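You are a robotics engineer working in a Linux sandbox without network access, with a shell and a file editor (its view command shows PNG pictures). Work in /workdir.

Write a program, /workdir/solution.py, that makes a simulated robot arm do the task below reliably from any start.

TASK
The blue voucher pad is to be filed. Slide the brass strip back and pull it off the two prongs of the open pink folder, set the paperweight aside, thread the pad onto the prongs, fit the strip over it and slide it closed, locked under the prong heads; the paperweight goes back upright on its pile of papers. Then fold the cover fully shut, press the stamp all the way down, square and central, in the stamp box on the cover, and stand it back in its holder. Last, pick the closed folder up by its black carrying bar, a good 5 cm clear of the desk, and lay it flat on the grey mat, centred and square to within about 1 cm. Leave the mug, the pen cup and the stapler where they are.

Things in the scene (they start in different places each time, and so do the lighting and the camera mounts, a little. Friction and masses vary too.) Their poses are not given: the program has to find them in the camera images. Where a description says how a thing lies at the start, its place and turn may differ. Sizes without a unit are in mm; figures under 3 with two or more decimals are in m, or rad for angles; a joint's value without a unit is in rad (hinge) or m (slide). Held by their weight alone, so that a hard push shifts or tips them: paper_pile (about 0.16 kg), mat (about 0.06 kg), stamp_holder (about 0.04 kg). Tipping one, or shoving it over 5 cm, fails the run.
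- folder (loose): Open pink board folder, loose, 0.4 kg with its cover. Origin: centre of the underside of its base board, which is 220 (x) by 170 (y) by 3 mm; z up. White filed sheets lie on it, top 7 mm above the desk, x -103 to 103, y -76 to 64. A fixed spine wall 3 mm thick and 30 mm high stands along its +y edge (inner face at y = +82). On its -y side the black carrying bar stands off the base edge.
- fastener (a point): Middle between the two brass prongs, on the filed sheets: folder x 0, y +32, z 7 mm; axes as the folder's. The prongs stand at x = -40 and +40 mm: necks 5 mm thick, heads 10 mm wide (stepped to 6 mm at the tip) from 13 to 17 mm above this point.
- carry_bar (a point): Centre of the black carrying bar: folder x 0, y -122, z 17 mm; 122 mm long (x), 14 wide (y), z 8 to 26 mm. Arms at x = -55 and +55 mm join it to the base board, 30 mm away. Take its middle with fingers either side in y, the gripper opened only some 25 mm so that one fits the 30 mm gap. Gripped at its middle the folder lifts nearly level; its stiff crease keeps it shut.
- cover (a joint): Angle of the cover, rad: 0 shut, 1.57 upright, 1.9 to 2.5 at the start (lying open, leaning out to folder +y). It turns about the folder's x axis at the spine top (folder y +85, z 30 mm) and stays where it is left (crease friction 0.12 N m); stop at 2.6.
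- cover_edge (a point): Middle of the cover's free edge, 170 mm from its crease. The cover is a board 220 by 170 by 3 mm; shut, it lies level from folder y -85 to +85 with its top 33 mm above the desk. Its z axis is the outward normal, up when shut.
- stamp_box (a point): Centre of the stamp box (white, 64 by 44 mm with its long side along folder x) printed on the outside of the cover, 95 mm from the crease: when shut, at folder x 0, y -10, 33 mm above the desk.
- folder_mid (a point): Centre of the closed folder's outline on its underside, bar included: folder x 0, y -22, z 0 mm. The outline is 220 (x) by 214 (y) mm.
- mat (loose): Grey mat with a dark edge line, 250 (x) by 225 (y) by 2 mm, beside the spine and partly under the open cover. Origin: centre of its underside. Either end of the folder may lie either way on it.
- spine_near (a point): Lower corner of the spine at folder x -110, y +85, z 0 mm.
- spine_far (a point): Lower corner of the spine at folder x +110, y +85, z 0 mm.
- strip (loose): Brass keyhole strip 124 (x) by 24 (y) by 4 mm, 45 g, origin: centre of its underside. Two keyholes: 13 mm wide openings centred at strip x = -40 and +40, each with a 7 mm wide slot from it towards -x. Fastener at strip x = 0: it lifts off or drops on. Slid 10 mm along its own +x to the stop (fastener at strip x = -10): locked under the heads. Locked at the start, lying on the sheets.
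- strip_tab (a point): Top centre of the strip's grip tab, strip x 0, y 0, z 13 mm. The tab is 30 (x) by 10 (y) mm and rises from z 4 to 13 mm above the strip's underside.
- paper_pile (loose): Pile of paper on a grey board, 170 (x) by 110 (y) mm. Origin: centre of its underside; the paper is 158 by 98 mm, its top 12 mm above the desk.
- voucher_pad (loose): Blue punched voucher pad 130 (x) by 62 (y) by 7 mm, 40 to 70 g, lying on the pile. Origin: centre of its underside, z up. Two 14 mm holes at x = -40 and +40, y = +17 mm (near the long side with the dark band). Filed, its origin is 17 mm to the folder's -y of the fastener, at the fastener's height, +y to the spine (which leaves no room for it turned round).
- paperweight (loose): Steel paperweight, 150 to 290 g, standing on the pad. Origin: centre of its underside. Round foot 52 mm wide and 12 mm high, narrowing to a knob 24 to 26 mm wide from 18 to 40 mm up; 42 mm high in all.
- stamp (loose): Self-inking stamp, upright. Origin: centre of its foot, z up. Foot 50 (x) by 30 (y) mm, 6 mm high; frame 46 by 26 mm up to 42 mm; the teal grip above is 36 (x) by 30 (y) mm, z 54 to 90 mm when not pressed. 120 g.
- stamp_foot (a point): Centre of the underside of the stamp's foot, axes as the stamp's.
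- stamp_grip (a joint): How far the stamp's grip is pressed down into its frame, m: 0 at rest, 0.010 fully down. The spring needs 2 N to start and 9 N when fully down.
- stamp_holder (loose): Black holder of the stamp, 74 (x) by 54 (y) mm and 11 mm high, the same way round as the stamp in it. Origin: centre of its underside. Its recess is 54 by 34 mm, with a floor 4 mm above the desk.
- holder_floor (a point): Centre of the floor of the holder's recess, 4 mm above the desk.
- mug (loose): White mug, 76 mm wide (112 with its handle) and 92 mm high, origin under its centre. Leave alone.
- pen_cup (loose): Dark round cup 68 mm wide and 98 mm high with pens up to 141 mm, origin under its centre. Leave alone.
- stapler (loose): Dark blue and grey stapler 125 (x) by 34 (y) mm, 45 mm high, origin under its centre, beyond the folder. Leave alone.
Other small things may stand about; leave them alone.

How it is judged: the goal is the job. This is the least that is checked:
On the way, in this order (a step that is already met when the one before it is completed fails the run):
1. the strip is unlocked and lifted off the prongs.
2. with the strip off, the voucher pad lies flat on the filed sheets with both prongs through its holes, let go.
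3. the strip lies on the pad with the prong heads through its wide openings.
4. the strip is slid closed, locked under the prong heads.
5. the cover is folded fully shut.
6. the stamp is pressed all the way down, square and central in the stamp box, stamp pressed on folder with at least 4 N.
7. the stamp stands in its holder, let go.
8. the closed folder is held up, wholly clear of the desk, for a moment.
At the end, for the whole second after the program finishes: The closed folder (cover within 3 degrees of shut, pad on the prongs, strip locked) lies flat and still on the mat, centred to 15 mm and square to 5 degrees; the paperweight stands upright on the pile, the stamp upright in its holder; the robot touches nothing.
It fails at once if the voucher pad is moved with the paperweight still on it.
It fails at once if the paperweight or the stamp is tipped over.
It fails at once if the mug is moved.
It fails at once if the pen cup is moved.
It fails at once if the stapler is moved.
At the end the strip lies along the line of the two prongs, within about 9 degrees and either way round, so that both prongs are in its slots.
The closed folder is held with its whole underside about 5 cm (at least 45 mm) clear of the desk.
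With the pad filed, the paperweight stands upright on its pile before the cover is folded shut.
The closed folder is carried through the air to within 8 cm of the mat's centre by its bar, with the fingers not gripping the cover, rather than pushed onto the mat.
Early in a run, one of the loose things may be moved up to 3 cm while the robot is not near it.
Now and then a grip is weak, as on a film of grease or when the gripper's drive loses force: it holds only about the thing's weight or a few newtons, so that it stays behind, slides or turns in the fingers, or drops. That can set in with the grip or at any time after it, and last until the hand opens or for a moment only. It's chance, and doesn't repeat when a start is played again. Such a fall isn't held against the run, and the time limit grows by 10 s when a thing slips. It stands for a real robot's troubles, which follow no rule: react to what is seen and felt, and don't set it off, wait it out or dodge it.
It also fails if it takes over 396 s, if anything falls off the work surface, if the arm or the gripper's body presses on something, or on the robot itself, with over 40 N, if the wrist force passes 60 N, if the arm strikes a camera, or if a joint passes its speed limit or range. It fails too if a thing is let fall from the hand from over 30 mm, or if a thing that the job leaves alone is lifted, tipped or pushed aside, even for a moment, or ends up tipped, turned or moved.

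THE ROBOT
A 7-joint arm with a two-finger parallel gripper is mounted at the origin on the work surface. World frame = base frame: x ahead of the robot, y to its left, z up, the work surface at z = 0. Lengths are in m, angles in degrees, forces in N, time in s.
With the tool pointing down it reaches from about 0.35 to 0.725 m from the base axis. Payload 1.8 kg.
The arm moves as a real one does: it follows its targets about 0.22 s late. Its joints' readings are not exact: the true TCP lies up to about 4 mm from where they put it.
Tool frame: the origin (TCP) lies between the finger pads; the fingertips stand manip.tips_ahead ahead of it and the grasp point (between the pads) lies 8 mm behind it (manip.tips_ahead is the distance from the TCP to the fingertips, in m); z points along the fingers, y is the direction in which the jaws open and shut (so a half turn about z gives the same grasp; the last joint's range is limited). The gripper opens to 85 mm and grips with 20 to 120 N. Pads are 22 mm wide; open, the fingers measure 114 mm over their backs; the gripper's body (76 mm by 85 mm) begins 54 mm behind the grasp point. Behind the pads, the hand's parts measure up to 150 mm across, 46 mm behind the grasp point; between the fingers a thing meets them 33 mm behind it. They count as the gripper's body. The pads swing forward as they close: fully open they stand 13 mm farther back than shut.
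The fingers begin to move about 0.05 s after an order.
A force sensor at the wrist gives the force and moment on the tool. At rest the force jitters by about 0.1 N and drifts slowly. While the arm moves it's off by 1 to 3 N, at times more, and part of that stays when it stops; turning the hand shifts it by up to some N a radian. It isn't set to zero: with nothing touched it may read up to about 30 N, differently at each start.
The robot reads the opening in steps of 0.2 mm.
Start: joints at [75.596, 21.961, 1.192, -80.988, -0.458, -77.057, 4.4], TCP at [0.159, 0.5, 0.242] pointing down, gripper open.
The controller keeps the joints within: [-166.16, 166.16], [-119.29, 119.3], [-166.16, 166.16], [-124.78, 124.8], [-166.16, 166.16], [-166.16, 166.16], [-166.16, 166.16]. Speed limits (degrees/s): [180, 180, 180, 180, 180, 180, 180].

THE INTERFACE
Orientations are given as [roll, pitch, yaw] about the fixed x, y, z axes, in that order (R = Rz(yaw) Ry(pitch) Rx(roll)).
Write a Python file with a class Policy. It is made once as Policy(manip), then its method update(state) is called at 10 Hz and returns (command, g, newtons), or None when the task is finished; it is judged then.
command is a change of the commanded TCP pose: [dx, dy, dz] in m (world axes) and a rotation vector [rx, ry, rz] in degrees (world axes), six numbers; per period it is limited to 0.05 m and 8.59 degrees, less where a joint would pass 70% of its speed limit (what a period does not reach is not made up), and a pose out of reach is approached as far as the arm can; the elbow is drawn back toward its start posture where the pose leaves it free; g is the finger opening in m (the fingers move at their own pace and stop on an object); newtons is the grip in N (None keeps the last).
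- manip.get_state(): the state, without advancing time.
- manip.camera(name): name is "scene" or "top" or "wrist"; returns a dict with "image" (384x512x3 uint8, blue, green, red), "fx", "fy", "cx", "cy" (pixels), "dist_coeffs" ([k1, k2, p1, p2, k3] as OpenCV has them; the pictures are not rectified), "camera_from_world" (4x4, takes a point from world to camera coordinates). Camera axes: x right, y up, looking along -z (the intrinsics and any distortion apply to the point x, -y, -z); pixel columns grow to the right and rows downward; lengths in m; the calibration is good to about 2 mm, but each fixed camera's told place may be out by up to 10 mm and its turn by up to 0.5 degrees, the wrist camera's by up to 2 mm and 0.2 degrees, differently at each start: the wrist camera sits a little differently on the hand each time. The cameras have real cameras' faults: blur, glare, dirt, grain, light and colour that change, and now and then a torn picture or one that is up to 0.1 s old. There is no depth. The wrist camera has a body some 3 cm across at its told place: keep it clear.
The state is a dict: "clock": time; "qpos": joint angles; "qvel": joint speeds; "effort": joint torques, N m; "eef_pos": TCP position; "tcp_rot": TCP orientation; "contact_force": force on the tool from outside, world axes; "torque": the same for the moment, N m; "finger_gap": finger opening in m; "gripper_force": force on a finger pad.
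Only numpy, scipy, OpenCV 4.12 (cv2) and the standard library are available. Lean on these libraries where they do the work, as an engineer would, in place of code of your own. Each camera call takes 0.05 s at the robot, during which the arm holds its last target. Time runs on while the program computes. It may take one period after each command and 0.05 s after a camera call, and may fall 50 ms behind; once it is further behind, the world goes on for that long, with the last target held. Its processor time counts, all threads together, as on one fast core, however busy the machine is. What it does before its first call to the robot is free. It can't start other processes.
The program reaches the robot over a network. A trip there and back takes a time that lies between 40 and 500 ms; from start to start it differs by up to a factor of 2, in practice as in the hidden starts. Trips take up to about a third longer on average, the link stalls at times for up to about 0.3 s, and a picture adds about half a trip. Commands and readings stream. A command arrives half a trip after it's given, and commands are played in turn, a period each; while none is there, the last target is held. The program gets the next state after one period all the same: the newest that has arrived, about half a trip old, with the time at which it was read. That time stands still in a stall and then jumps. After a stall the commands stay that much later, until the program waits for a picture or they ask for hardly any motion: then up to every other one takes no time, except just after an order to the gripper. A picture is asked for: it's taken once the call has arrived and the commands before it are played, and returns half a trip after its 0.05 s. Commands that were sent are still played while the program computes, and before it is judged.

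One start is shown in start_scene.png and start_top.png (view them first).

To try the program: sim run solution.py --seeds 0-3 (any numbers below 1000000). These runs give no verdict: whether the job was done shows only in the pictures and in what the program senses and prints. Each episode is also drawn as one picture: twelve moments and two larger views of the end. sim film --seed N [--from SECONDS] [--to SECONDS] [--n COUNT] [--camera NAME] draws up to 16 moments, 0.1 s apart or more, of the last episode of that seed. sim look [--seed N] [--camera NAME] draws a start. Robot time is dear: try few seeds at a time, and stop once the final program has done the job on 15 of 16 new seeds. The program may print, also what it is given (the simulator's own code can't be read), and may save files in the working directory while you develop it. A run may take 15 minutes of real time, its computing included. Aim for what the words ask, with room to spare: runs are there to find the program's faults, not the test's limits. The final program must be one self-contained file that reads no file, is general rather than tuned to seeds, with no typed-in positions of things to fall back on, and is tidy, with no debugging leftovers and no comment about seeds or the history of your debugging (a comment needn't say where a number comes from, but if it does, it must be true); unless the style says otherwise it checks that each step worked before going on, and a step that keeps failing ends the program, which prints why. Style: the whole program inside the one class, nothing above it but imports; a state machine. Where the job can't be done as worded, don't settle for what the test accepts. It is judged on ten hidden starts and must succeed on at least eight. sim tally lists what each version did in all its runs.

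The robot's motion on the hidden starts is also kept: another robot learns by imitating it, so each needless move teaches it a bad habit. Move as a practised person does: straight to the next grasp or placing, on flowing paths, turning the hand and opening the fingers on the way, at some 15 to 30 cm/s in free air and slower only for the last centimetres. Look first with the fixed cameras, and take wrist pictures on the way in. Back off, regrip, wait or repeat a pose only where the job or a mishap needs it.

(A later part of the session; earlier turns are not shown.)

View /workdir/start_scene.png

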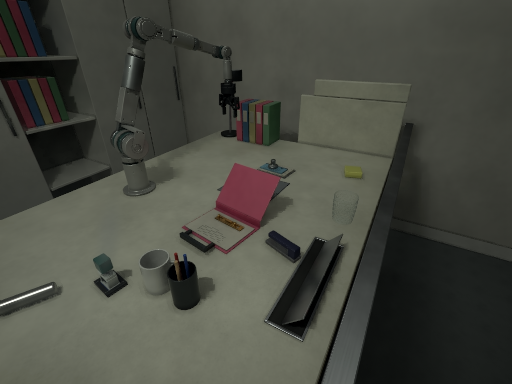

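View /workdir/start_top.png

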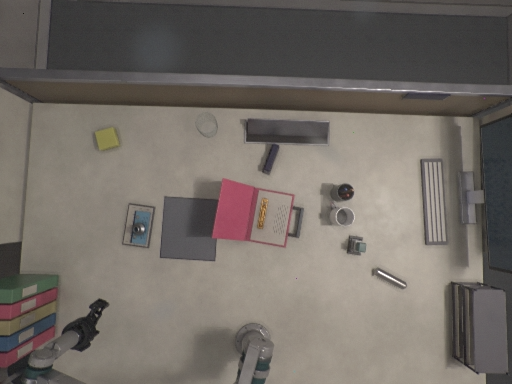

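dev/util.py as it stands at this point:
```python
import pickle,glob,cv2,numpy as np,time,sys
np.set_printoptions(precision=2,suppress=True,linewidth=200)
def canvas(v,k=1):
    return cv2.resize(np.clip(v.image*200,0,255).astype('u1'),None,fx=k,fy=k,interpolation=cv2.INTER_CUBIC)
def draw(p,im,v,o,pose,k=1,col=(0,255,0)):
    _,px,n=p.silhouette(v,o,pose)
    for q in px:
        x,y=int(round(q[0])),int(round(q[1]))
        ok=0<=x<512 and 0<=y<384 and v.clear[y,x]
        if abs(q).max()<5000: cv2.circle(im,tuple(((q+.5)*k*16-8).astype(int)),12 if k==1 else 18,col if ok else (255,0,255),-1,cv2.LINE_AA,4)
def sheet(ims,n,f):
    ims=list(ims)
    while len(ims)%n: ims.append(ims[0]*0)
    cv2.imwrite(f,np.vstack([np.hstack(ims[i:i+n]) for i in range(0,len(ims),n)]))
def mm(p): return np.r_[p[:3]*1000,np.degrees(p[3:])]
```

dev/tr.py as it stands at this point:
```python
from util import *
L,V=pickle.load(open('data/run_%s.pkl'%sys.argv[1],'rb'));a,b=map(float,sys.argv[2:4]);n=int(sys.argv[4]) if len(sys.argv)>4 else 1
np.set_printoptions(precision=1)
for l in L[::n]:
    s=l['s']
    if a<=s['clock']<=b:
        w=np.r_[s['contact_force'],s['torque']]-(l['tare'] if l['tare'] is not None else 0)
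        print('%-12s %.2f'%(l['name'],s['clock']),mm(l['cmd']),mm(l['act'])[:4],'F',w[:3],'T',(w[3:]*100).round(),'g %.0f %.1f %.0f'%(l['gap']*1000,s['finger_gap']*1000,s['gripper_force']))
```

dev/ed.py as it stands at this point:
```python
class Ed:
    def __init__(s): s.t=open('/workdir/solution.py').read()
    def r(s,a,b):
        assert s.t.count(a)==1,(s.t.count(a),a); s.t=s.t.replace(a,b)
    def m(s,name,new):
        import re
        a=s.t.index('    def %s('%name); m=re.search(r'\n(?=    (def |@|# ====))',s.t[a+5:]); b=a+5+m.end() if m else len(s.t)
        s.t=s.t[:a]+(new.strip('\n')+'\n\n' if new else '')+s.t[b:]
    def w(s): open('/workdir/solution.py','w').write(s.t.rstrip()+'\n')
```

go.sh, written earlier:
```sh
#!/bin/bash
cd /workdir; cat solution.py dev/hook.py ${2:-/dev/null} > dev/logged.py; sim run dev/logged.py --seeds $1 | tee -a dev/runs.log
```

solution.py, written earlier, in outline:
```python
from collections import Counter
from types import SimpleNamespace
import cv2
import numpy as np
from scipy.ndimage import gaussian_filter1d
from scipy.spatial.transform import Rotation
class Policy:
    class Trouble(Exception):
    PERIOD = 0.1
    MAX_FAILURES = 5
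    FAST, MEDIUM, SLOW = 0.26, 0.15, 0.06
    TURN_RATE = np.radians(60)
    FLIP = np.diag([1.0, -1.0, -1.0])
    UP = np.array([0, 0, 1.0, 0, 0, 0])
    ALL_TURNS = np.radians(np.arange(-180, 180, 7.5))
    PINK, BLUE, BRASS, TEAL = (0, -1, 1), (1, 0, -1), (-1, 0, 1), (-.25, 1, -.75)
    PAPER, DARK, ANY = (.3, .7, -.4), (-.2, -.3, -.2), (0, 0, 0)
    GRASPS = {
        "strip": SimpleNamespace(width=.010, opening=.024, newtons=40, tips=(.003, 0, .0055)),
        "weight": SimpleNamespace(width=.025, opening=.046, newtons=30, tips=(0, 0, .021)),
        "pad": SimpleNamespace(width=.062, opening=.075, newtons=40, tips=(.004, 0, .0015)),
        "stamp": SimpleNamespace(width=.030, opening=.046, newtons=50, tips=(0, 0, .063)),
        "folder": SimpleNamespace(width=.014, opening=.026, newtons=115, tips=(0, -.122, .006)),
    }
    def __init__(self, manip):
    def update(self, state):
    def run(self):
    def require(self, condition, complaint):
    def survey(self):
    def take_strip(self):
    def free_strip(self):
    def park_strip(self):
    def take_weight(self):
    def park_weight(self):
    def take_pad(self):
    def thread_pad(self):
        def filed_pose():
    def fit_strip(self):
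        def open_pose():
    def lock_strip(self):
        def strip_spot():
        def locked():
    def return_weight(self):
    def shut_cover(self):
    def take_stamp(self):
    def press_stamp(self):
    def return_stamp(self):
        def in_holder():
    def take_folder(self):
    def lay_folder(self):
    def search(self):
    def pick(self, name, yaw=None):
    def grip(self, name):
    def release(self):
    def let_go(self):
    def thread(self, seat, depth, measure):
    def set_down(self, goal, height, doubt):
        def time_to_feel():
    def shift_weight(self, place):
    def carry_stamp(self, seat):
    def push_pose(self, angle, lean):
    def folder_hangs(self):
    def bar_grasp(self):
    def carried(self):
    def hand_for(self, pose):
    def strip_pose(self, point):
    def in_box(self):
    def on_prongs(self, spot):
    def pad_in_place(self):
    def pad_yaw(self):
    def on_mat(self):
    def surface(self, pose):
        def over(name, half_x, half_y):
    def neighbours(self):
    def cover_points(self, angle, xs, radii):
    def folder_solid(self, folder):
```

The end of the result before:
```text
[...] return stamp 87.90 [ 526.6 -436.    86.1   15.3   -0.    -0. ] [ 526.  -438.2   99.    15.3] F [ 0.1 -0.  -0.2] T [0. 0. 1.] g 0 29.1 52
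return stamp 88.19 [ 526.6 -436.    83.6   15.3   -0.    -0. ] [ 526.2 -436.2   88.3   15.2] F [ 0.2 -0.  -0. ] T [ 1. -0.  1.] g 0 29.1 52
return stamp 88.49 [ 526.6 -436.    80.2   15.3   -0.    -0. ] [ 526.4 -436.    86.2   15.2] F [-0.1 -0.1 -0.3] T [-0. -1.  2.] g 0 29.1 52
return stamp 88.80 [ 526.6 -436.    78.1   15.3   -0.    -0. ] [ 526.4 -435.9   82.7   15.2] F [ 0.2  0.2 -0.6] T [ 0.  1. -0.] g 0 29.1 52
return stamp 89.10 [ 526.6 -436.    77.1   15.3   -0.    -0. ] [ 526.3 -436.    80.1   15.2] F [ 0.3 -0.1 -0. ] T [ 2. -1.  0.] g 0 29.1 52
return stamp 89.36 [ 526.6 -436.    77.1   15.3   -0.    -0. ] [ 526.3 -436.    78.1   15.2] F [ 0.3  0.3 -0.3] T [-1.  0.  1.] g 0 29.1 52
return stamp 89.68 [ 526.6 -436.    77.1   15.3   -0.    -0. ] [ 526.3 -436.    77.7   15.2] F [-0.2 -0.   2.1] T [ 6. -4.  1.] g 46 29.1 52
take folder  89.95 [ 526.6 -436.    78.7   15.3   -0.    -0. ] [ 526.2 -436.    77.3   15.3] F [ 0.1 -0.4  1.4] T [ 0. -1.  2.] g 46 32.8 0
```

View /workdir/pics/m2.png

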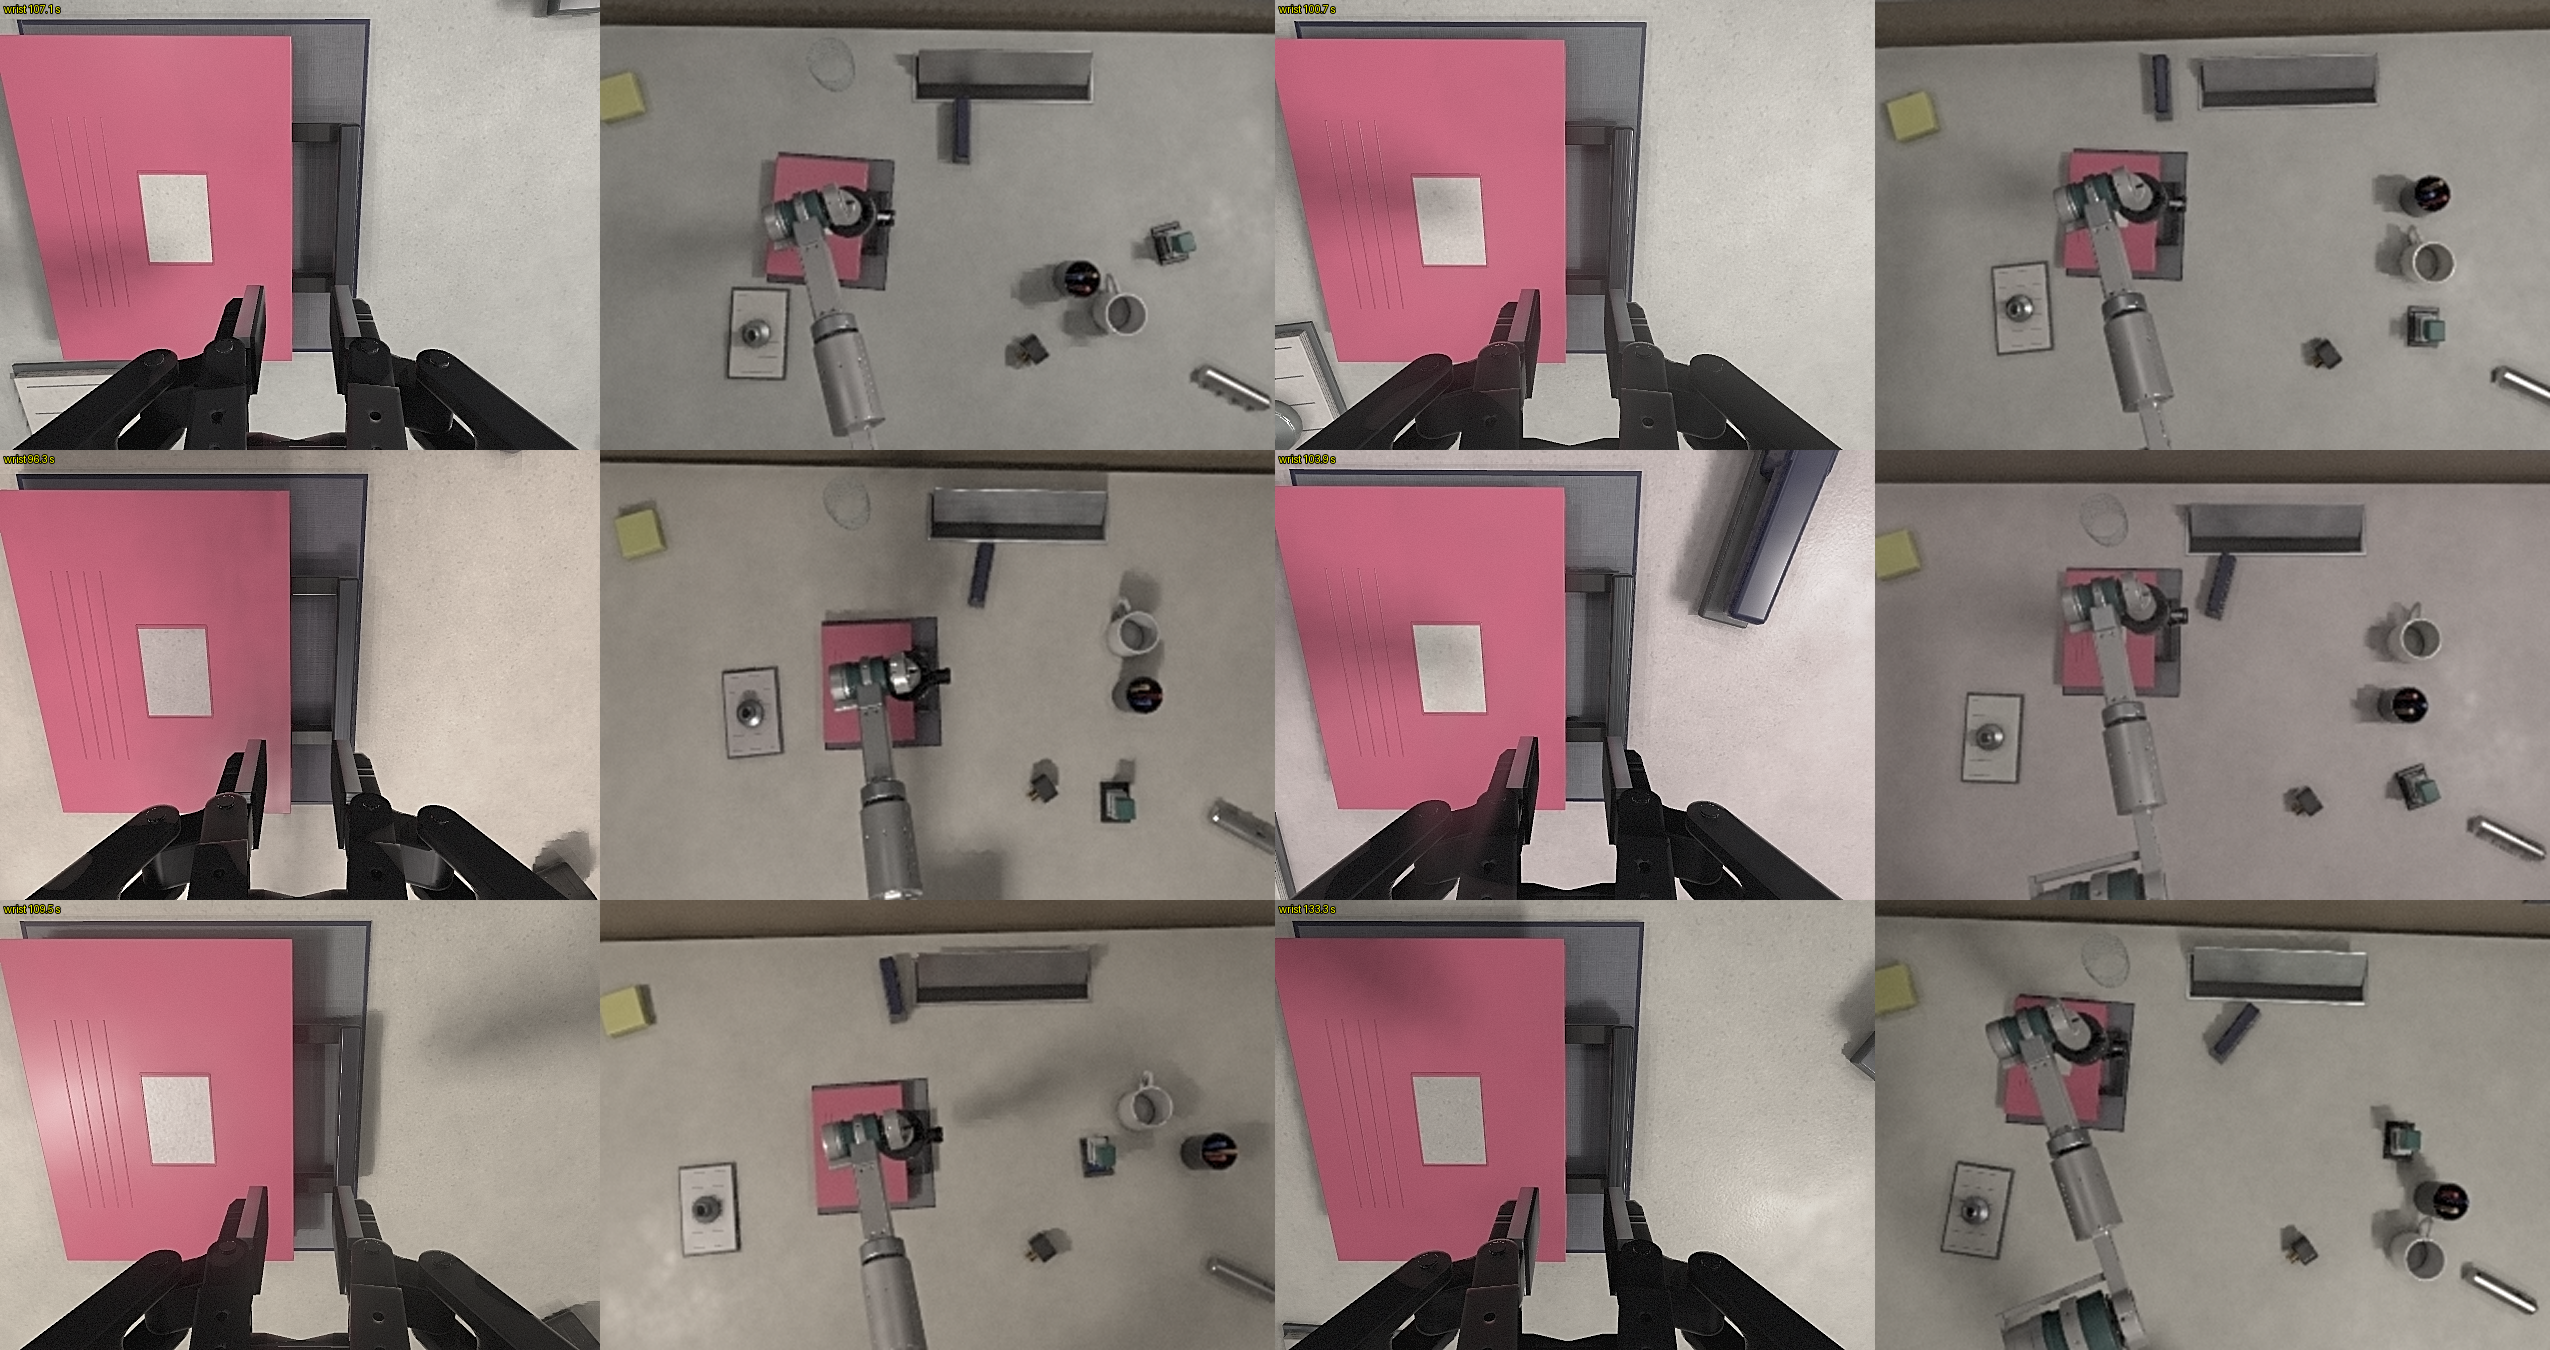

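```bash
cd /workdir && cat > dev/check.py <<'E'
from util import *
sys.path.insert(0,'.')
from solution import Policy
from types import SimpleNamespace as NS
p=Policy(NS(tips_ahead=.011));ims=[]
for id in sys.argv[1:]:
    L,V=pickle.load(open('data/run_%s.pkl'%id,'rb'))
    tops=[r for r in V if r['shot']['camera_from_world'][2,3]<-.9]
    a,b=p.develop(tops[0]['shot']),p.develop(tops[-1]['shot']);P=V[-1]['poses'];out=id
    for n,z in (('mug',.05),('pen cup',.05),('holder',.03)):
        if n not in P: continue
        q=p.project(a,np.array([*P[n][:2],z])).round().astype(int);r=13
        A,B=[cv2.GaussianBlur(v.image.mean(2),(0,0),1)[q[1]-r:q[1]+r+1,q[0]-r:q[0]+r+1].astype('f4') for v in (a,b)]
        try: w=cv2.findTransformECC(A,B,np.eye(2,3,dtype='f4'),cv2.MOTION_TRANSLATION,(3,100,1e-5),None,1)[1][:,2]*3.3
        except Exception: w=np.array([99,99])
        out+=' %s %s'%(n,w.round(1))
    lay=[l for l in L if l['name']=='lay folder' and l['held']]
    if lay:
        tq=np.array([np.linalg.norm((np.array(l['s']['torque'])-l['tare'][3:])[:2]) for l in lay]);z=np.array([l['act'][2] for l in lay])
        fz=np.array([l['s']['contact_force'][2]-l['tare'][2] for l in lay]);k=np.flatnonzero((z<z[-1]+.045));t0=np.median(tq[k[:4]]);j=[i for i in k if tq[i]<.6*t0]
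        out+=' lift %.0f touch at %.0f'%((z.max()-z[-1])*1000,(z[j[0]]-z[-1])*1000 if j else -1)
    f=[x for r in V[-3:] for x in r['fits']]
    if len(f)>1 and f[-1][0]=='mat': out+=' onmat %s q%.2f'%(mm(p.relative(p.aligned(f[-1][2],f[-2][2]),f[-2][2]))[[0,1,3]]-[0,22,0],f[-1][3])
    print(out)
    d=np.clip(128+(b.image-a.image)*250,0,255).astype('u1')
    ims.append(np.hstack([cv2.resize(x[110:300,150:420],None,fx=2,fy=2,interpolation=cv2.INTER_CUBIC) for x in (canvas(b),d)]))
sheet(ims,2 if len(ims)>1 else 1,'pics/m1.png')
E
python3 dev/check.py 221583714 221583648 221583633 221583693 220887943 220888844 220888804 220888252;python3 dev/tr.py 221583693 94 101 2 | cut -c1-150
```

View /workdir/pics/m1.png

```text
221583714 mug [-0.1 -0. ] pen cup [0.1 0. ] holder [-2.7  1.2] lift 84 touch at 0 onmat [ 2.34  0.06 -0.32] q1.00
221583648 mug [-0.1 -0. ] pen cup [-0.3  0.1] holder [-2.5  1.4] lift 84 touch at 0 onmat [ 1.72  1.61 -0.17] q1.00
221583633 mug [-0.  -0.1] pen cup [0.1 0. ] holder [-2.3  1.3] lift 84 touch at 0 onmat [ 2.39 -0.2  -0.25] q1.00
221583693 mug [-0.  0.] pen cup [0.1 0.1] holder [-2.8  1.4] lift 87 touch at 0 onmat [ 2.05 -1.39  0.02] q1.00
220887943 mug [-1.1  1. ] pen cup [ 0.1 -0.1] holder [-2.1  1.2] lift 85 touch at 0 onmat [ 2.05  0.41 -0.12] q1.00
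220888844 mug [ 0.  -0.5] pen cup [-0.6  0.3] holder [-4.   1.4] lift 84 touch at 0 onmat [ 1.67  0.28 -0.11] q1.00
220888804 mug [-0.3 -0.7] pen cup [ 0.  -0.1] holder [-1.6  0.9] lift 85 touch at 0 onmat [ 0.84  0.24 -0.14] q1.00
220888252 mug [ 0.9 -1.5] pen cup [-0.3 -2.1] holder [-0.2  1.4] lift 84 touch at 0 onmat [ 2.69  1.66 -0.67] q1.00
lay folder   94.15 [ 503.  -236.7  103.1  -11.2  -26.     0. ] [ 493.4 -256.9  101.9  -11.1] F [ 0.1  0.  -4.9] T [-50.  52.  -0.] g 0 11.4 113
lay folder   94.42 [ 518.8 -202.3  103.1  -11.2  -26.    -0. ] [ 493.5 -257.2  102.8  -11.2] F [-0.1 -0.1 -5.4] T [-52.  51.  -1.] g 0 11.4 113
lay folder   94.60 [ 535.5 -165.9  103.1  -10.7  -26.    -0. ] [ 493.7 -256.3  103.   -11.7] F [ 0.1  0.  -5.1] T [-49.  50.  -3.] g 0 11.4 113
lay folder   94.78 [ 552.1 -129.5  103.1   -9.4  -26.    -0. ] [ 500.4 -245.8  104.9  -11.8] F [-0.4 -1.4 -4.9] T [-62.  61.  -3.] g 0 11.4 112
lay folder   94.99 [568.7 -93.1 103.1  -7.9 -26.   -0. ] [ 521.1 -205.9  107.9  -11.3] F [-0.2  0.3 -5. ] T [-49.  44.  -3.] g 0 11.4 113
lay folder   95.21 [585.4 -56.8 103.1  -6.3 -26.   -0.1] [ 535.2 -165.3  105.4  -10.7] F [-1.   0.8 -5.8] T [-54.  59.   1.] g 0 11.4 113
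lay folder   95.42 [602.  -20.4 103.1  -4.8 -26.   -0.1] [ 552.3 -127.2  105.3   -9.5] F [ 0.4 -0.7 -5.3] T [-57.  53.   0.] g 0 11.4 113
lay folder   95.62 [618.7  16.  103.1  -3.3 -26.   -0.1] [569.3 -90.2 105.4  -8.5] F [ 0.6 -0.6 -4.9] T [-60.  50.  -0.] g 0 11.4 113
lay folder   95.81 [635.   51.6 102.7  -1.8 -26.1  -0.1] [584.8 -54.4 105.1  -7. ] F [ 0.7  1.4 -5.6] T [-61.  49.   0.] g 0 11.4 113
lay folder   95.99 [645.6  74.9  95.5  -0.8 -26.1  -0.1] [599.6 -20.8 105.   -5.7] F [-0.2 -0.  -5. ] T [-63.  48.   0.] g 0 11.4 113
lay folder   96.20 [647.5  79.   77.9  -0.6 -26.1  -0.1] [616.5  17.4 104.8  -4.1] F [ 0.7 -0.  -4.8] T [-65.  46.   0.] g 0 11.4 113
lay folder   96.40 [647.5  79.   60.8  -0.6 -26.1  -0.1] [632.4  51.5 103.5  -2.4] F [ 0.4  0.8 -4.8] T [-62.  42.   2.] g 0 11.4 113
lay folder   96.59 [647.5  79.   49.2  -0.6 -26.1  -0.1] [642.2  71.1  95.5  -1.2] F [-0.5  0.2 -5. ] T [-59.  41.   3.] g 0 11.4 113
lay folder   96.77 [647.5  79.   40.4  -0.6 -26.1  -0.1] [646.5  75.5  82.5  -0.9] F [-0.4 -0.  -5.3] T [-70.  49.   3.] g 0 11.4 113
lay folder   97.00 [647.5  79.   36.8  -0.6 -26.1  -0.1] [649.   77.4  64.4  -0.7] F [-0.4  0.7 -5.4] T [-70.  50.  -0.] g 0 11.4 113
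lay folder   97.21 [647.5  79.   36.6  -0.6 -26.1  -0.1] [648.   79.1  50.8  -0.6] F [-0.2 -0.  -4.7] T [-70.  45.  -1.] g 0 11.4 113
lay folder   97.34 [647.5  79.   36.6  -0.6 -26.1  -0.1] [647.6  79.7  44.2  -0.5] F [ 0.5  0.5 -5.1] T [-66.  46.   2.] g 0 11.4 113
lay folder   97.60 [647.5  79.   31.6  -0.6 -26.1  -0.1] [647.5  79.1  37.8  -0.6] F [-0.1  0.3 -5.6] T [-69.  43.  -1.] g 0 11.4 113
lay folder   97.81 [647.5  79.   29.9  -0.6 -26.1  -0.1] [647.5  78.8  36.9  -0.6] F [-0.2  0.2 -4.7] T [-68.  45.   1.] g 0 11.4 113
lay folder   97.98 [647.5  79.   29.2  -0.6 -26.1  -0.1] [647.6  78.8  36.2  -0.6] F [ 0.4  0.5 -4.9] T [-66.  43.  -1.] g 0 11.4 113
lay folder   98.21 [647.5  79.   25.   -0.6 -26.1  -0.1] [647.3  78.7  32.   -0.6] F [ 0.6  0.7 -5.4] T [-68.  45.   1.] g 0 11.4 113
lay folder   98.38 [647.5  79.   23.3  -0.6 -26.1  -0.1] [647.4  78.7  30.3  -0.6] F [-0.3  0.3 -5.1] T [-68.  44.  -0.] g 0 11.4 113
lay folder   98.56 [647.5  79.   22.3  -0.6 -26.1  -0.1] [647.5  78.8  29.3  -0.6] F [-0.2 -0.1 -5.3] T [-68.  43.   1.] g 0 11.4 113
lay folder   98.80 [647.5  79.   20.6  -0.6 -26.1  -0.1] [647.4  78.7  25.4  -0.5] F [ 0.2  0.1 -5.1] T [-67.  45.   2.] g 0 11.4 113
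lay folder   98.97 [647.5  79.   20.6  -0.6 -26.1  -0.1] [647.5  78.8  23.8  -0.7] F [-0.2  0.2 -4.5] T [-58.  46.   1.] g 0 11.4 113
lay folder   99.20 [647.5  79.   20.6  -0.6 -26.1  -0.1] [647.7  78.9  22.4  -0.7] F [-0.2 -0.5 -3.4] T [-40.  45.   5.] g 0 11.4 113
lay folder   99.38 [647.5  79.   20.6  -0.6 -26.1  -0.1] [647.7  78.9  21.3  -0.8] F [-0.1 -0.1 -3. ] T [-23.  42.   8.] g 0 11.4 113
lay folder   99.61 [647.5  79.   20.6  -0.6 -26.1  -0.1] [647.7  78.9  20.9  -0.8] F [-0.3 -0.1 -2.4] T [-16.  37.   9.] g 26 11.4 113
lay folder   99.82 [647.5  79.   20.7  -0.6 -26.1  -0.1] [647.7  78.9  20.8  -0.8] F [-0.   0.1 -2.5] T [-11.  33.   6.] g 26 11.4 113
lay folder   100.01 [647.5  79.   25.1  -0.6 -26.1  -0.1] [648.   79.   20.9  -0.8] F [-0.6  0.3 -1.2] T [-9.  8.  1.] g 26 25.9 0
lay folder   100.22 [647.5  79.1  40.8  -0.6 -26.   -0.1] [648.1  79.   21.1  -0.7] F [-0.3  0.4 -0.9] T [-9.  4. -0.] g 26 26.1 0
lay folder   100.41 [647.5  82.   64.6  -0.6 -23.7  -0.1] [647.8  78.9  21.1  -0.6] F [ 0.2 -0.1 -0.2] T [-9. -1.  1.] g 26 26.1 0
lay folder   100.58 [647.5  92.2  98.5  -0.6 -15.2  -0.1] [645.4  78.5  21.2  -0.6] F [-0.4 -0.  -1. ] T [-9.  5.  0.] g 26 26.1 0
lay folder   100.81 [647.5 104.4 133.5  -0.6  -5.2  -0. ] [645.4  78.6  38.4  -0.6] F [ 0.8  0.2 -0.5] T [-9.  2. -0.] g 26 26.1 0
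lay folder   101.00 [647.4 110.2 150.3  -0.6  -0.4  -0. ] [645.9  82.1  61.   -0.7] F [ 0.2  0.1 -0.3] T [-10.   2.  -1.] g 26 26.1 0
```

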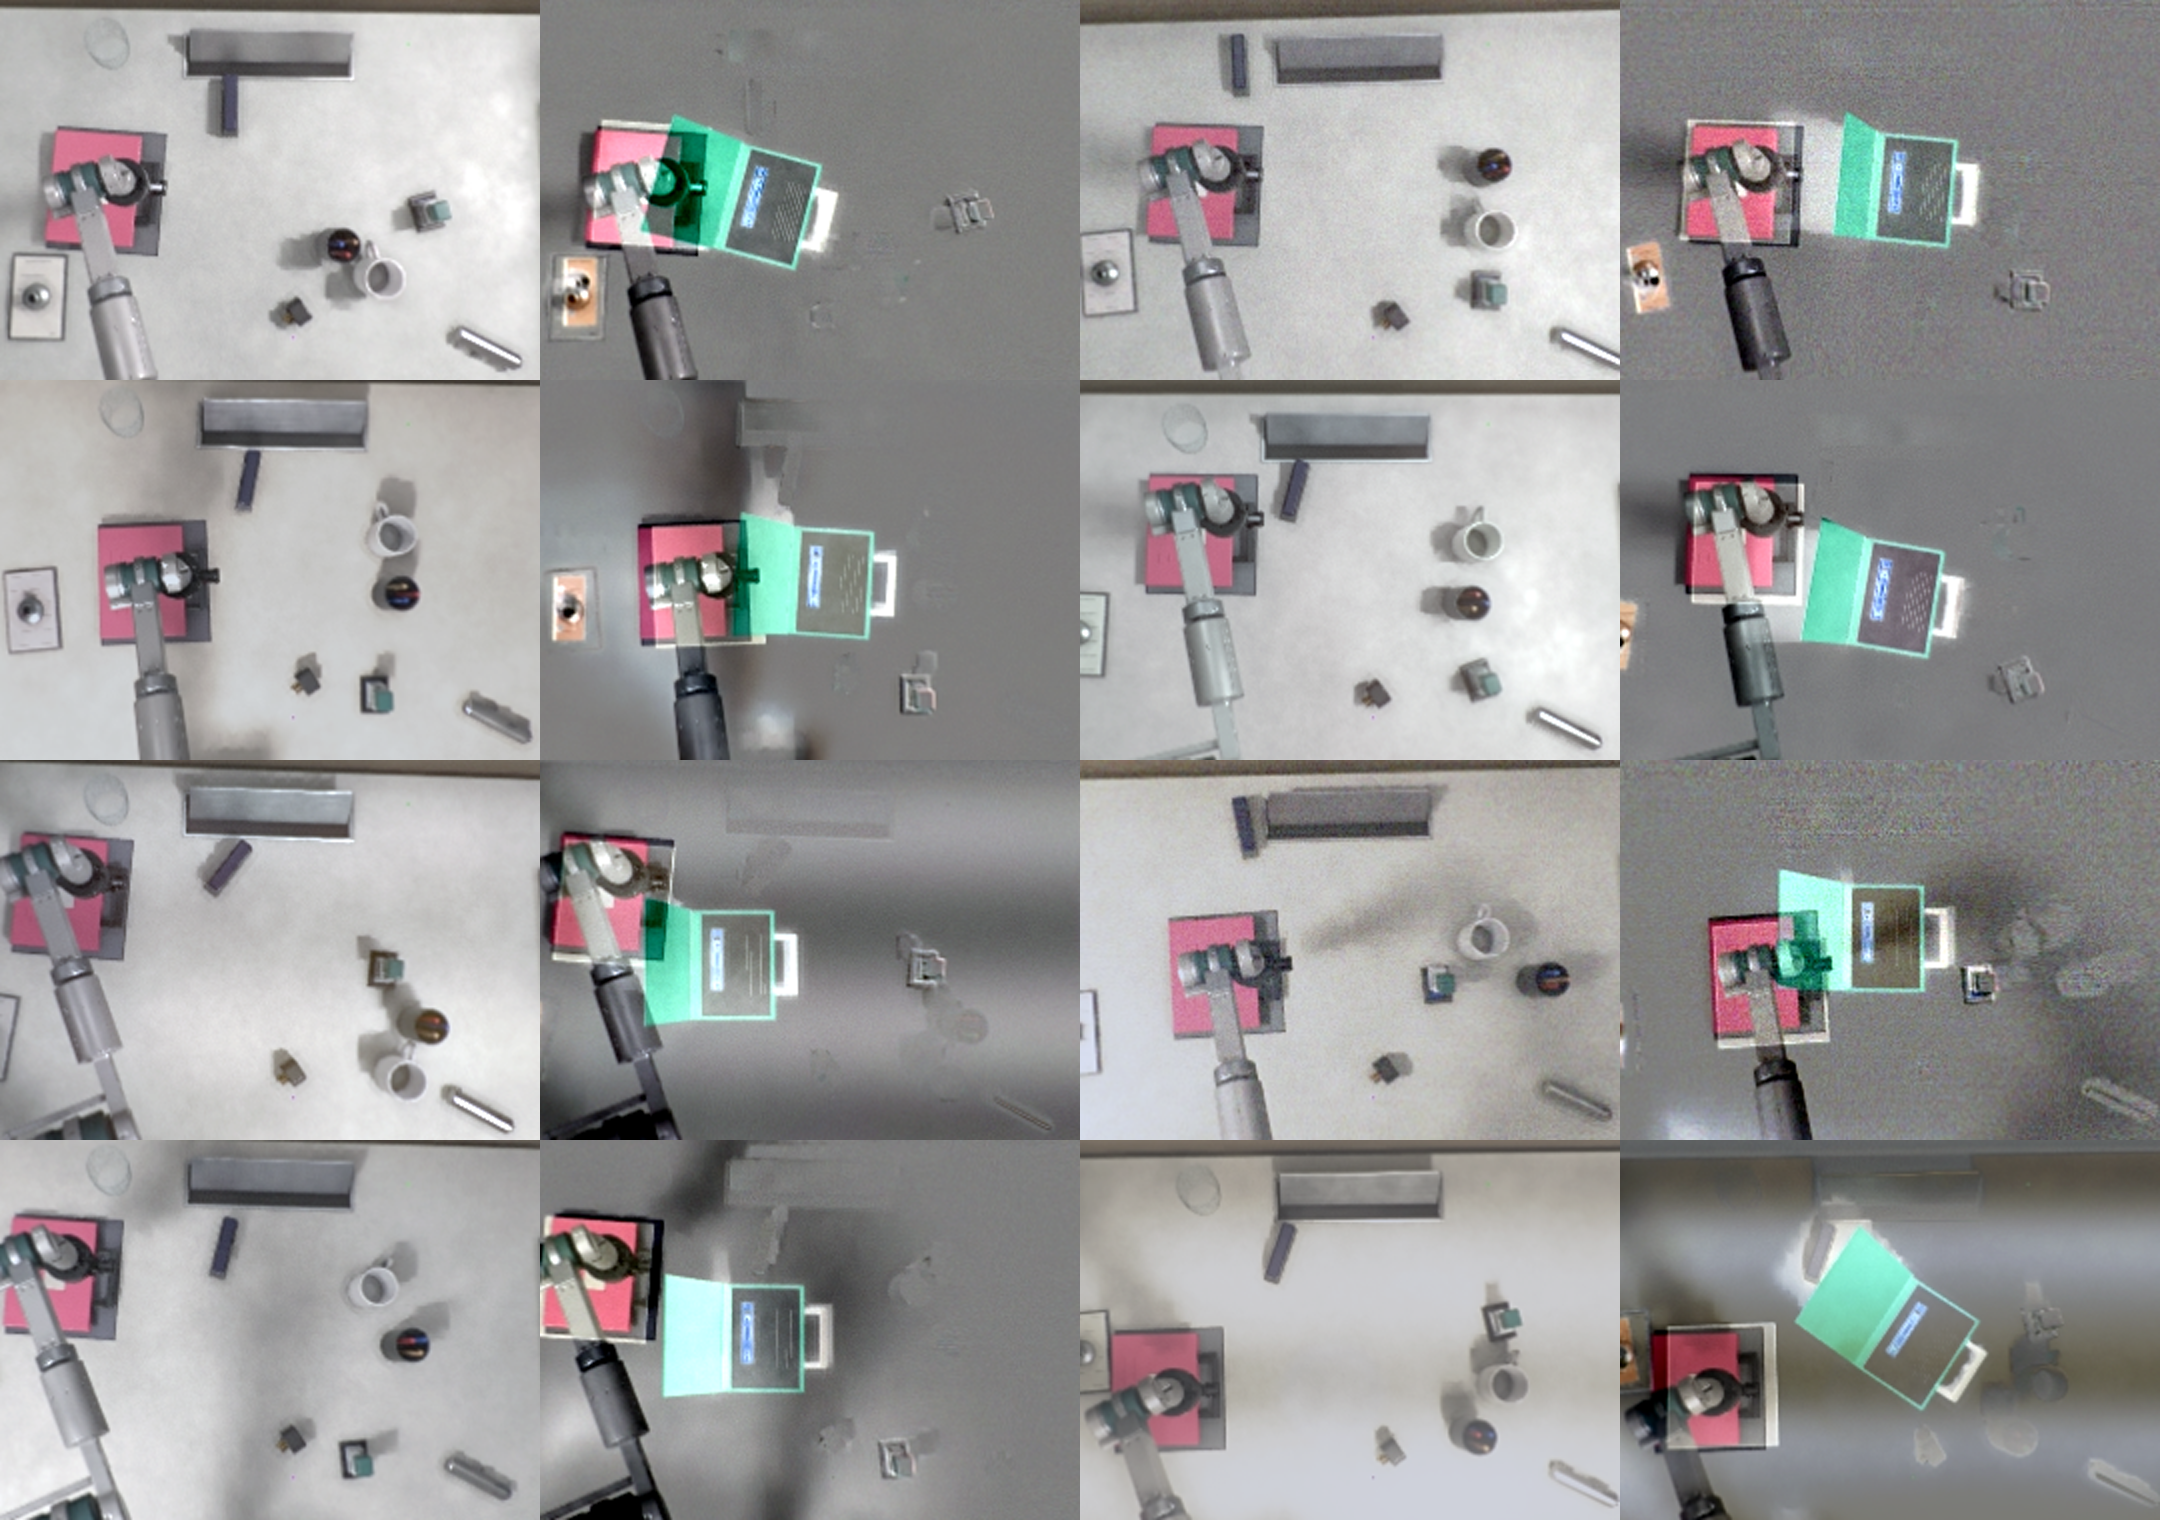

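```bash
cd /workdir && sim film --seed 19 --from 0 --to 33 --n 12 --camera top
```

```text
picture: /workdir/pics/part_3_19.png
```

View /workdir/pics/part_3_19.png

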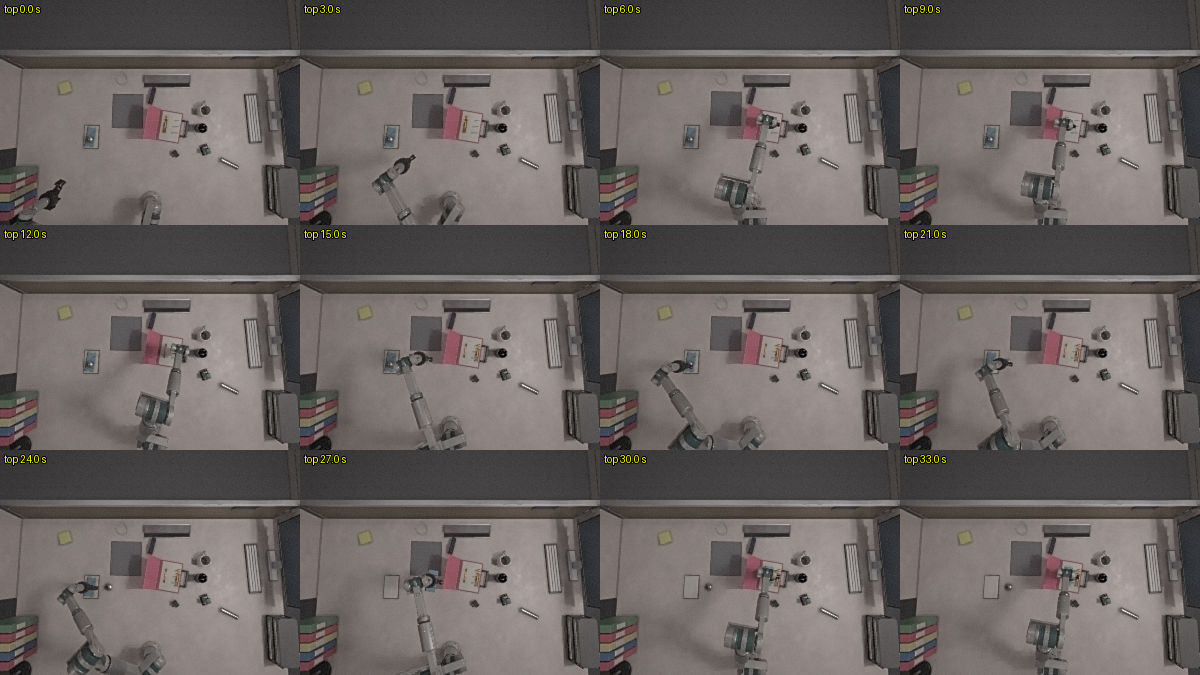

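```bash
cd /workdir && awk 'length>120{print NR": "$0}' solution.py; python3 -m pyflakes solution.py 2>&1 | head; for n in $(grep -oP '^    def \K\w+' solution.py); do c=$(grep -cP "\.$n\b" solution.py); [ $c = 0 ] && echo unused $n; done; grep -n -A1 '@staticmethod' solution.py | grep -v def | grep -v staticmethod | grep -v '^--'; grep -n -B1 -A1 '^$' solution.py | awk -F'[:-]' 'p&&$2==""&&$1==q+1{print "dbl",$1} {p=($2==""&&NF==2);q=$1}'
```

```text
348:             pose = self.discover(view, name, *((self.BLUE, .025) if name == "pad" else (self.BRASS, .012)), .01, depth=.01)
558:         parts = {"pen cup": [(0, .034, .098), (0, .036, .141)], "mug": [(0, .038, .092), (.047, .012, .08), (.064, .012, .08)],
628:             cover = self.at(self.poses["folder"], self.cover_points(self.cover, np.linspace(-.1, .1, 7), np.linspace(0, .17, 7)))
750:         under = [self.surface(self.level(point)) for point in self.at(pose, self.corners((-.06, .06), (-.01, .01), [0]))]
789:             guess = self.scan(local, outline, [self.held, *slips], (.002 if self.wanted == "stamp" else .012, 0), .001)[0]
858:         guess = self.scan(view, outline, self.turned(rough, np.add.outer([0, np.pi / 2], np.arange(-2, 3) * .04).ravel()),
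906:         guess = self.scan(view, self.outlines["open folder"], self.turned(self.level([*pink[:2], 0]), self.ALL_TURNS[::2] / 2),
917:             outline = np.vstack([self.line(a, b, (-1, 0, 0), self.PINK, count=6), self.line(c, d, (1, 0, 0), self.PINK, count=6),
920:             inside, outside = (self.sample(view.image, (pixels + k * normals)[:, None]) @ self.PINK for k in (-1.2, 1.2))
969:             guess = self.scan(view, shape, self.turned(guess, np.linspace(-swing, swing, 2 * count + 1)), radius, step)[0]
978:         found = [self.scan(view, self.outlines[outline], self.turned(self.level([*point[:2], z]), self.ALL_TURNS), 1.8 * size, .004)
992:         tint = np.where((reach > .3) & (reach < .8) & (points[..., 0] > .2) & (view.clear[::2, ::2] > 0), tint[::2, ::2], -1)
1162:             "stamp in holder": np.vstack([box((-.037, .037), (-.027, .027), .011, self.DARK, 0, "NSE"), stamp + in_recess]),
unused __init__
dbl 9
```

```bash
cd /workdir && cat > dev/e26.py <<'E'
from ed import *
e=Ed()
e.r('''            pose = self.discover(view, name, *((self.BLUE, .025) if name == "pad" else (self.BRASS, .012)), .01, depth=.01)
''','''            colour, size = (self.BLUE, .025) if name == "pad" else (self.BRASS, .012)
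            pose = self.discover(view, name, colour, size, .01, depth=.01)
''')
e.r('''        parts = {"pen cup": [(0, .034, .098), (0, .036, .141)], "mug": [(0, .038, .092), (.047, .012, .08), (.064, .012, .08)],
                 "stamp": [(-.008, .018, .091), (.008, .018, .091)], "weight": [(0, .026, .042)]}
''','''        parts = {"pen cup": [(0, .034, .098), (0, .036, .141)],
                 "mug": [(0, .038, .092), (.047, .012, .08), (.064, .012, .08)],
                 "stamp": [(-.008, .018, .091), (.008, .018, .091)],
                 "weight": [(0, .026, .042)]}
''')
e.r('''            cover = self.at(self.poses["folder"], self.cover_points(self.cover, np.linspace(-.1, .1, 7), np.linspace(0, .17, 7)))
            obstacles = np.vstack([obstacles, np.insert(cover, 2, .01, axis=1)])
''','''            cover = self.cover_points(self.cover, np.linspace(-.1, .1, 7), np.linspace(0, .17, 7))
            obstacles = np.vstack([obstacles, np.insert(self.at(self.poses["folder"], cover), 2, .01, axis=1)])
''')
e.r('''        under = [self.surface(self.level(point)) for point in self.at(pose, self.corners((-.06, .06), (-.01, .01), [0]))]
''','''        ends = self.at(pose, self.corners((-.06, .06), (-.01, .01), [0]))
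        under = [self.surface(self.level(point)) for point in ends]
''')
e.r('''            guess = self.scan(local, outline, [self.held, *slips], (.002 if self.wanted == "stamp" else .012, 0), .001)[0]
''','''            along = .002 if self.wanted == "stamp" else .012
            guess = self.scan(local, outline, [self.held, *slips], (along, 0), .001)[0]
''')
e.r('''        guess = self.scan(view, outline, self.turned(rough, np.add.outer([0, np.pi / 2], np.arange(-2, 3) * .04).ravel()),
                          .028, .004)[0]
''','''        turns = np.add.outer([0, np.pi / 2], np.arange(-2, 3) * .04).ravel()
        guess = self.scan(view, outline, self.turned(rough, turns), .028, .004)[0]
''')
e.r('''        guess = self.scan(view, self.outlines["open folder"], self.turned(self.level([*pink[:2], 0]), self.ALL_TURNS[::2] / 2),
                          .19, .009)[0]
''','''        guesses = self.turned(self.level([*pink[:2], 0]), self.ALL_TURNS[::2] / 2)
        guess = self.scan(view, self.outlines["open folder"], guesses, .19, .009)[0]
''')
e.r('''self.PINK, count=6), self.line(c, d''','''self.PINK, count=6),
                                 self.line(c, d''')
e.r('''            inside, outside = (self.sample(view.image, (pixels + k * normals)[:, None]) @ self.PINK for k in (-1.2, 1.2))
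            scores.append(np.mean(inside - outside))
''','''            inside, outside = (self.sample(view.image, (pixels + k * normals)[:, None]) for k in (-1.2, 1.2))
            scores.append(np.mean((inside - outside) @ self.PINK))
''')
e.r('''            count = int(np.ceil(swing / .1))
            guess = self.scan(view, shape, self.turned(guess, np.linspace(-swing, swing, 2 * count + 1)), radius, step)[0]
''','''            turns = np.linspace(-swing, swing, 2 * int(np.ceil(swing / .1)) + 1)
            guess = self.scan(view, shape, self.turned(guess, turns), radius, step)[0]
''')
e.r('''        found = [self.scan(view, self.outlines[outline], self.turned(self.level([*point[:2], z]), self.ALL_TURNS), 1.8 * size, .004)
                 for point in self.peaks(view, colour, size, top or z, 5)]
''','''        places = [self.level([*point[:2], z]) for point in self.peaks(view, colour, size, top or z, 5)]
        found = [self.scan(view, self.outlines[outline], self.turned(place, self.ALL_TURNS), 1.8 * size, .004)
                 for place in places]
''')
e.r('''        tint = np.where((reach > .3) & (reach < .8) & (points[..., 0] > .2) & (view.clear[::2, ::2] > 0), tint[::2, ::2], -1)
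''','''        eligible = (reach > .3) & (reach < .8) & (points[..., 0] > .2) & (view.clear[::2, ::2] > 0)
        tint = np.where(eligible, tint[::2, ::2], -1)
''')
e.r('''            "stamp in holder": np.vstack([box((-.037, .037), (-.027, .027), .011, self.DARK, 0, "NSE"), stamp + in_recess]),
''','''            "stamp in holder": np.vstack([holder("NSE"), stamp + in_recess]),
''')
e.r('''        holder = box((-.037, .037), (-.027, .027), .011, self.DARK)
''','')
e.r('''    def build_outlines(self):
''','''    def build_outlines(self):
        def holder(sides):
            return box((-.037, .037), (-.027, .027), .011, self.DARK, 0, sides)

''')
e.r('np.vstack([holder, recess])','np.vstack([holder("NSEW"), recess])')
e.r('np.vstack([box((-.037, .037), (-.027, .027), .011, self.DARK, 0, "NS"), recess])','np.vstack([holder("NS"), recess])')
e.r('np.vstack([holder, grip + in_recess])','np.vstack([holder("NSEW"), grip + in_recess])')
e.r('''        self.trims = 0
''','''        self.trims = 0              # how many measurements the commanded pose has been corrected by
''') if 0 else None
e.r('''        self.hand = None            # commanded pose of the hand
        self.actual = None          # measured pose of the hand
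        self.slid = False           # whether the fingers have felt it slide since
        self.trims = 0
''','''        self.slid = False           # whether it may have moved in the fingers since
        self.hand = None            # commanded pose of the hand
        self.actual = None          # measured pose of the hand
        self.trims = 0              # how many corrections of the commanded pose are being averaged
''')
e.r('''        """Flow through (pose, speed) legs with rounded corners, taking the opening `gap` after the first."""''',
'''        """Flow through (pose, speed) legs with rounded corners, or `until` that holds; open to `gap` on the way."""''')
for n,d in {"see_start":"From above: the folder and its cover, the pile, and a free place beside the pile.",
 "see_weight":"Sight the paperweight and, while it stands on the pad, the pad and the pile too.",
 "see_stamp":"Sight the stamp: in its holder, or on its own after a slip.",
 "see_result":"Sight the laid folder and the rim of the mat around it."}.items():
    e.r("    def %s(self, view):\n"%n,'    def %s(self, view):\n        """%s"""\n'%(n,d))
e.w()
E
python3 dev/e26.py; awk 'length>120{print NR": "$0}' solution.py; python3 dev/t7.py | grep -v bar | head -30; dev/go.sh 100-103
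```

```text
0 0.91 1.13 2.1999999999999984 [-0.15 -0.05  0.  ]
1 0.71 0.66 2.0749999999999993 [-0.15  0.    0.  ]
2 0.73 0.83 2.3999999999999977 [0.   0.12 0.  ]
3 0.88 0.73 2.2749999999999986 [-0.15  0.    0.  ]
4 0.84 0.84 2.349999999999998 [ 0.05 -0.12  0.  ]
5 0.77 0.88 1.9499999999999995 [-0.15 -0.05  0.  ]
6 0.79 0.77 2.3749999999999982 [-0.15  0.    0.  ]
7 0.88 0.78 1.9749999999999994 [-0.15  0.05  0.  ]
8 0.80 0.95 1.9749999999999994 [ 0.   -0.12  0.  ]
9 0.85 0.80 2.349999999999998 [ 0.   -0.12  0.  ]
10 0.82 0.88 2.174999999999999 [-0.05 -0.12  0.  ]
11 0.75 0.77 2.474999999999998 [-0.15  0.    0.  ]
12 0.79 0.91 2.4499999999999975 [ 0.   -0.12  0.  ]
13 0.80 0.79 2.0249999999999995 [-0.15  0.    0.  ]
14 0.78 0.88 2.3999999999999977 [-0.15  0.    0.  ]
15 0.75 0.74 2.4499999999999975 [-0.05 -0.12  0.  ]
16 0.73 0.69 1.9499999999999995 [-0.05 -0.12  0.  ]
17 0.69 0.74 1.9249999999999996 [0.   0.12 0.  ]
18 0.68 0.67 2.1999999999999984 [-0.15  0.05  0.  ]
19 0.58 0.56 2.0999999999999988 [ 0.   -0.12  0.  ]
seed 100: ran (94.25 s, 0.3 s of it while the program computed)
  peaks (forces smoothed over 0.04 s; joint_speed as a share of its limit): {'wrist_N': 17.98, 'joint_speed': 0.36}
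  printed:
    The job is done after 92.5 s.
    WEAK []
    RUN 222102117 survey@0.0 take strip@0.9 free strip@7.8 park strip@10.3 take weight@12.4 park weight@18.8 take pad@21.5 thread pad@24.3 take strip@31.8 fit strip@35.8 lock strip@40.5 take weight@43.5 return weight@49.4 shut cover@54.0 take stamp@61.0 press stamp@66.1 return stamp@71.9 take folder@77.8 lay folder@84.8
seed 101: ran (119.51 s, 0.31 s of it while the program computed)
  peaks (forces smoothed over 0.04 s; joint_speed as a share of its limit): {'wrist_N': 18.93, 'joint_speed': 0.24}
  printed:
    40.8 s: the strip caught on the way down
    44.4 s: the strip caught on the way down
    48.1 s: the strip caught on the way down
    48.8 s, fit strip: the strip does not go down into place
    65.3 s, return weight: the weight has slipped out of the fingers
    The job is done after 117.6 s.
    WEAK [['fit strip', 39.3, 1, 4.1], ['return weight', 65.1, 2, 3.8]]
    RUN 222102097 survey@0.0 take strip@1.1 free strip@7.6 park strip@10.2 take weight@12.3 park weight@18.5 take pad@21.4 thread pad@24.4 take strip@32.0 fit strip@36.2 take strip@50.0 lock strip@54.0 take weight@58.0 return weight@64.0 take weight@66.3 return weight@70.5 shut cover@75.3 take stamp@82.4 press stamp@88.6 return stamp@95.5 take folder@102.1 lay folder@109.9
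seed 102: ran (50.42 s, 0.7 s of it while the program computed)
  peaks (forces smoothed over 0.04 s; joint_speed as a share of its limit): {'wrist_N': 6.07, 'joint_speed': 0.31}
  printed:
    33.5 s, take strip: the strip is not to be seen
    36.0 s, search: the strip is not to be seen
    37.5 s, search: the strip is not to be seen
    43.2 s, take strip: the open folder is not to be seen
    45.6 s, search: the strip is not to be seen
    47.1 s, search: the strip is not to be seen
    48.5 s, search: the strip is not to be seen
    Stopping: 'search' failed 5 times, last because the strip is not to be seen.
    WEAK []
    RUN 222102120 survey@0.0 take strip@0.8 free strip@6.9 park strip@9.5 take weight@11.6 park weight@17.8 take pad@20.6 thread pad@23.3 take strip@30.4 search@34.2 search@36.0 search@37.5 take strip@39.0 search@43.9 search@45.6 search@47.1
seed 103: ran (92.22 s, 0.28 s of it while the program computed)
  peaks (forces smoothed over 0.04 s; joint_speed as a share of its limit): {'wrist_N': 20.48, 'joint_speed': 0.26}
  printed:
    The job is done after 90.5 s.
    WEAK []
    RUN 222102296 survey@0.0 take strip@0.7 free strip@7.1 park strip@9.6 take weight@11.7 park weight@18.6 take pad@21.3 thread pad@24.1 take strip@31.5 fit strip@35.3 lock strip@39.5 take weight@42.3 return weight@48.1 shut cover@52.7 take stamp@59.4 press stamp@64.6 return stamp@70.3 take folder@76.0 lay folder@83.0
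seed 100 drawn, picture: /workdir/pics/film_44_100.png
seed 101 drawn, picture: /workdir/pics/film_44_101.png
seed 102 drawn, picture: /workdir/pics/film_44_102.png
seed 103 drawn, picture: /workdir/pics/film_44_103.png
4 run
```

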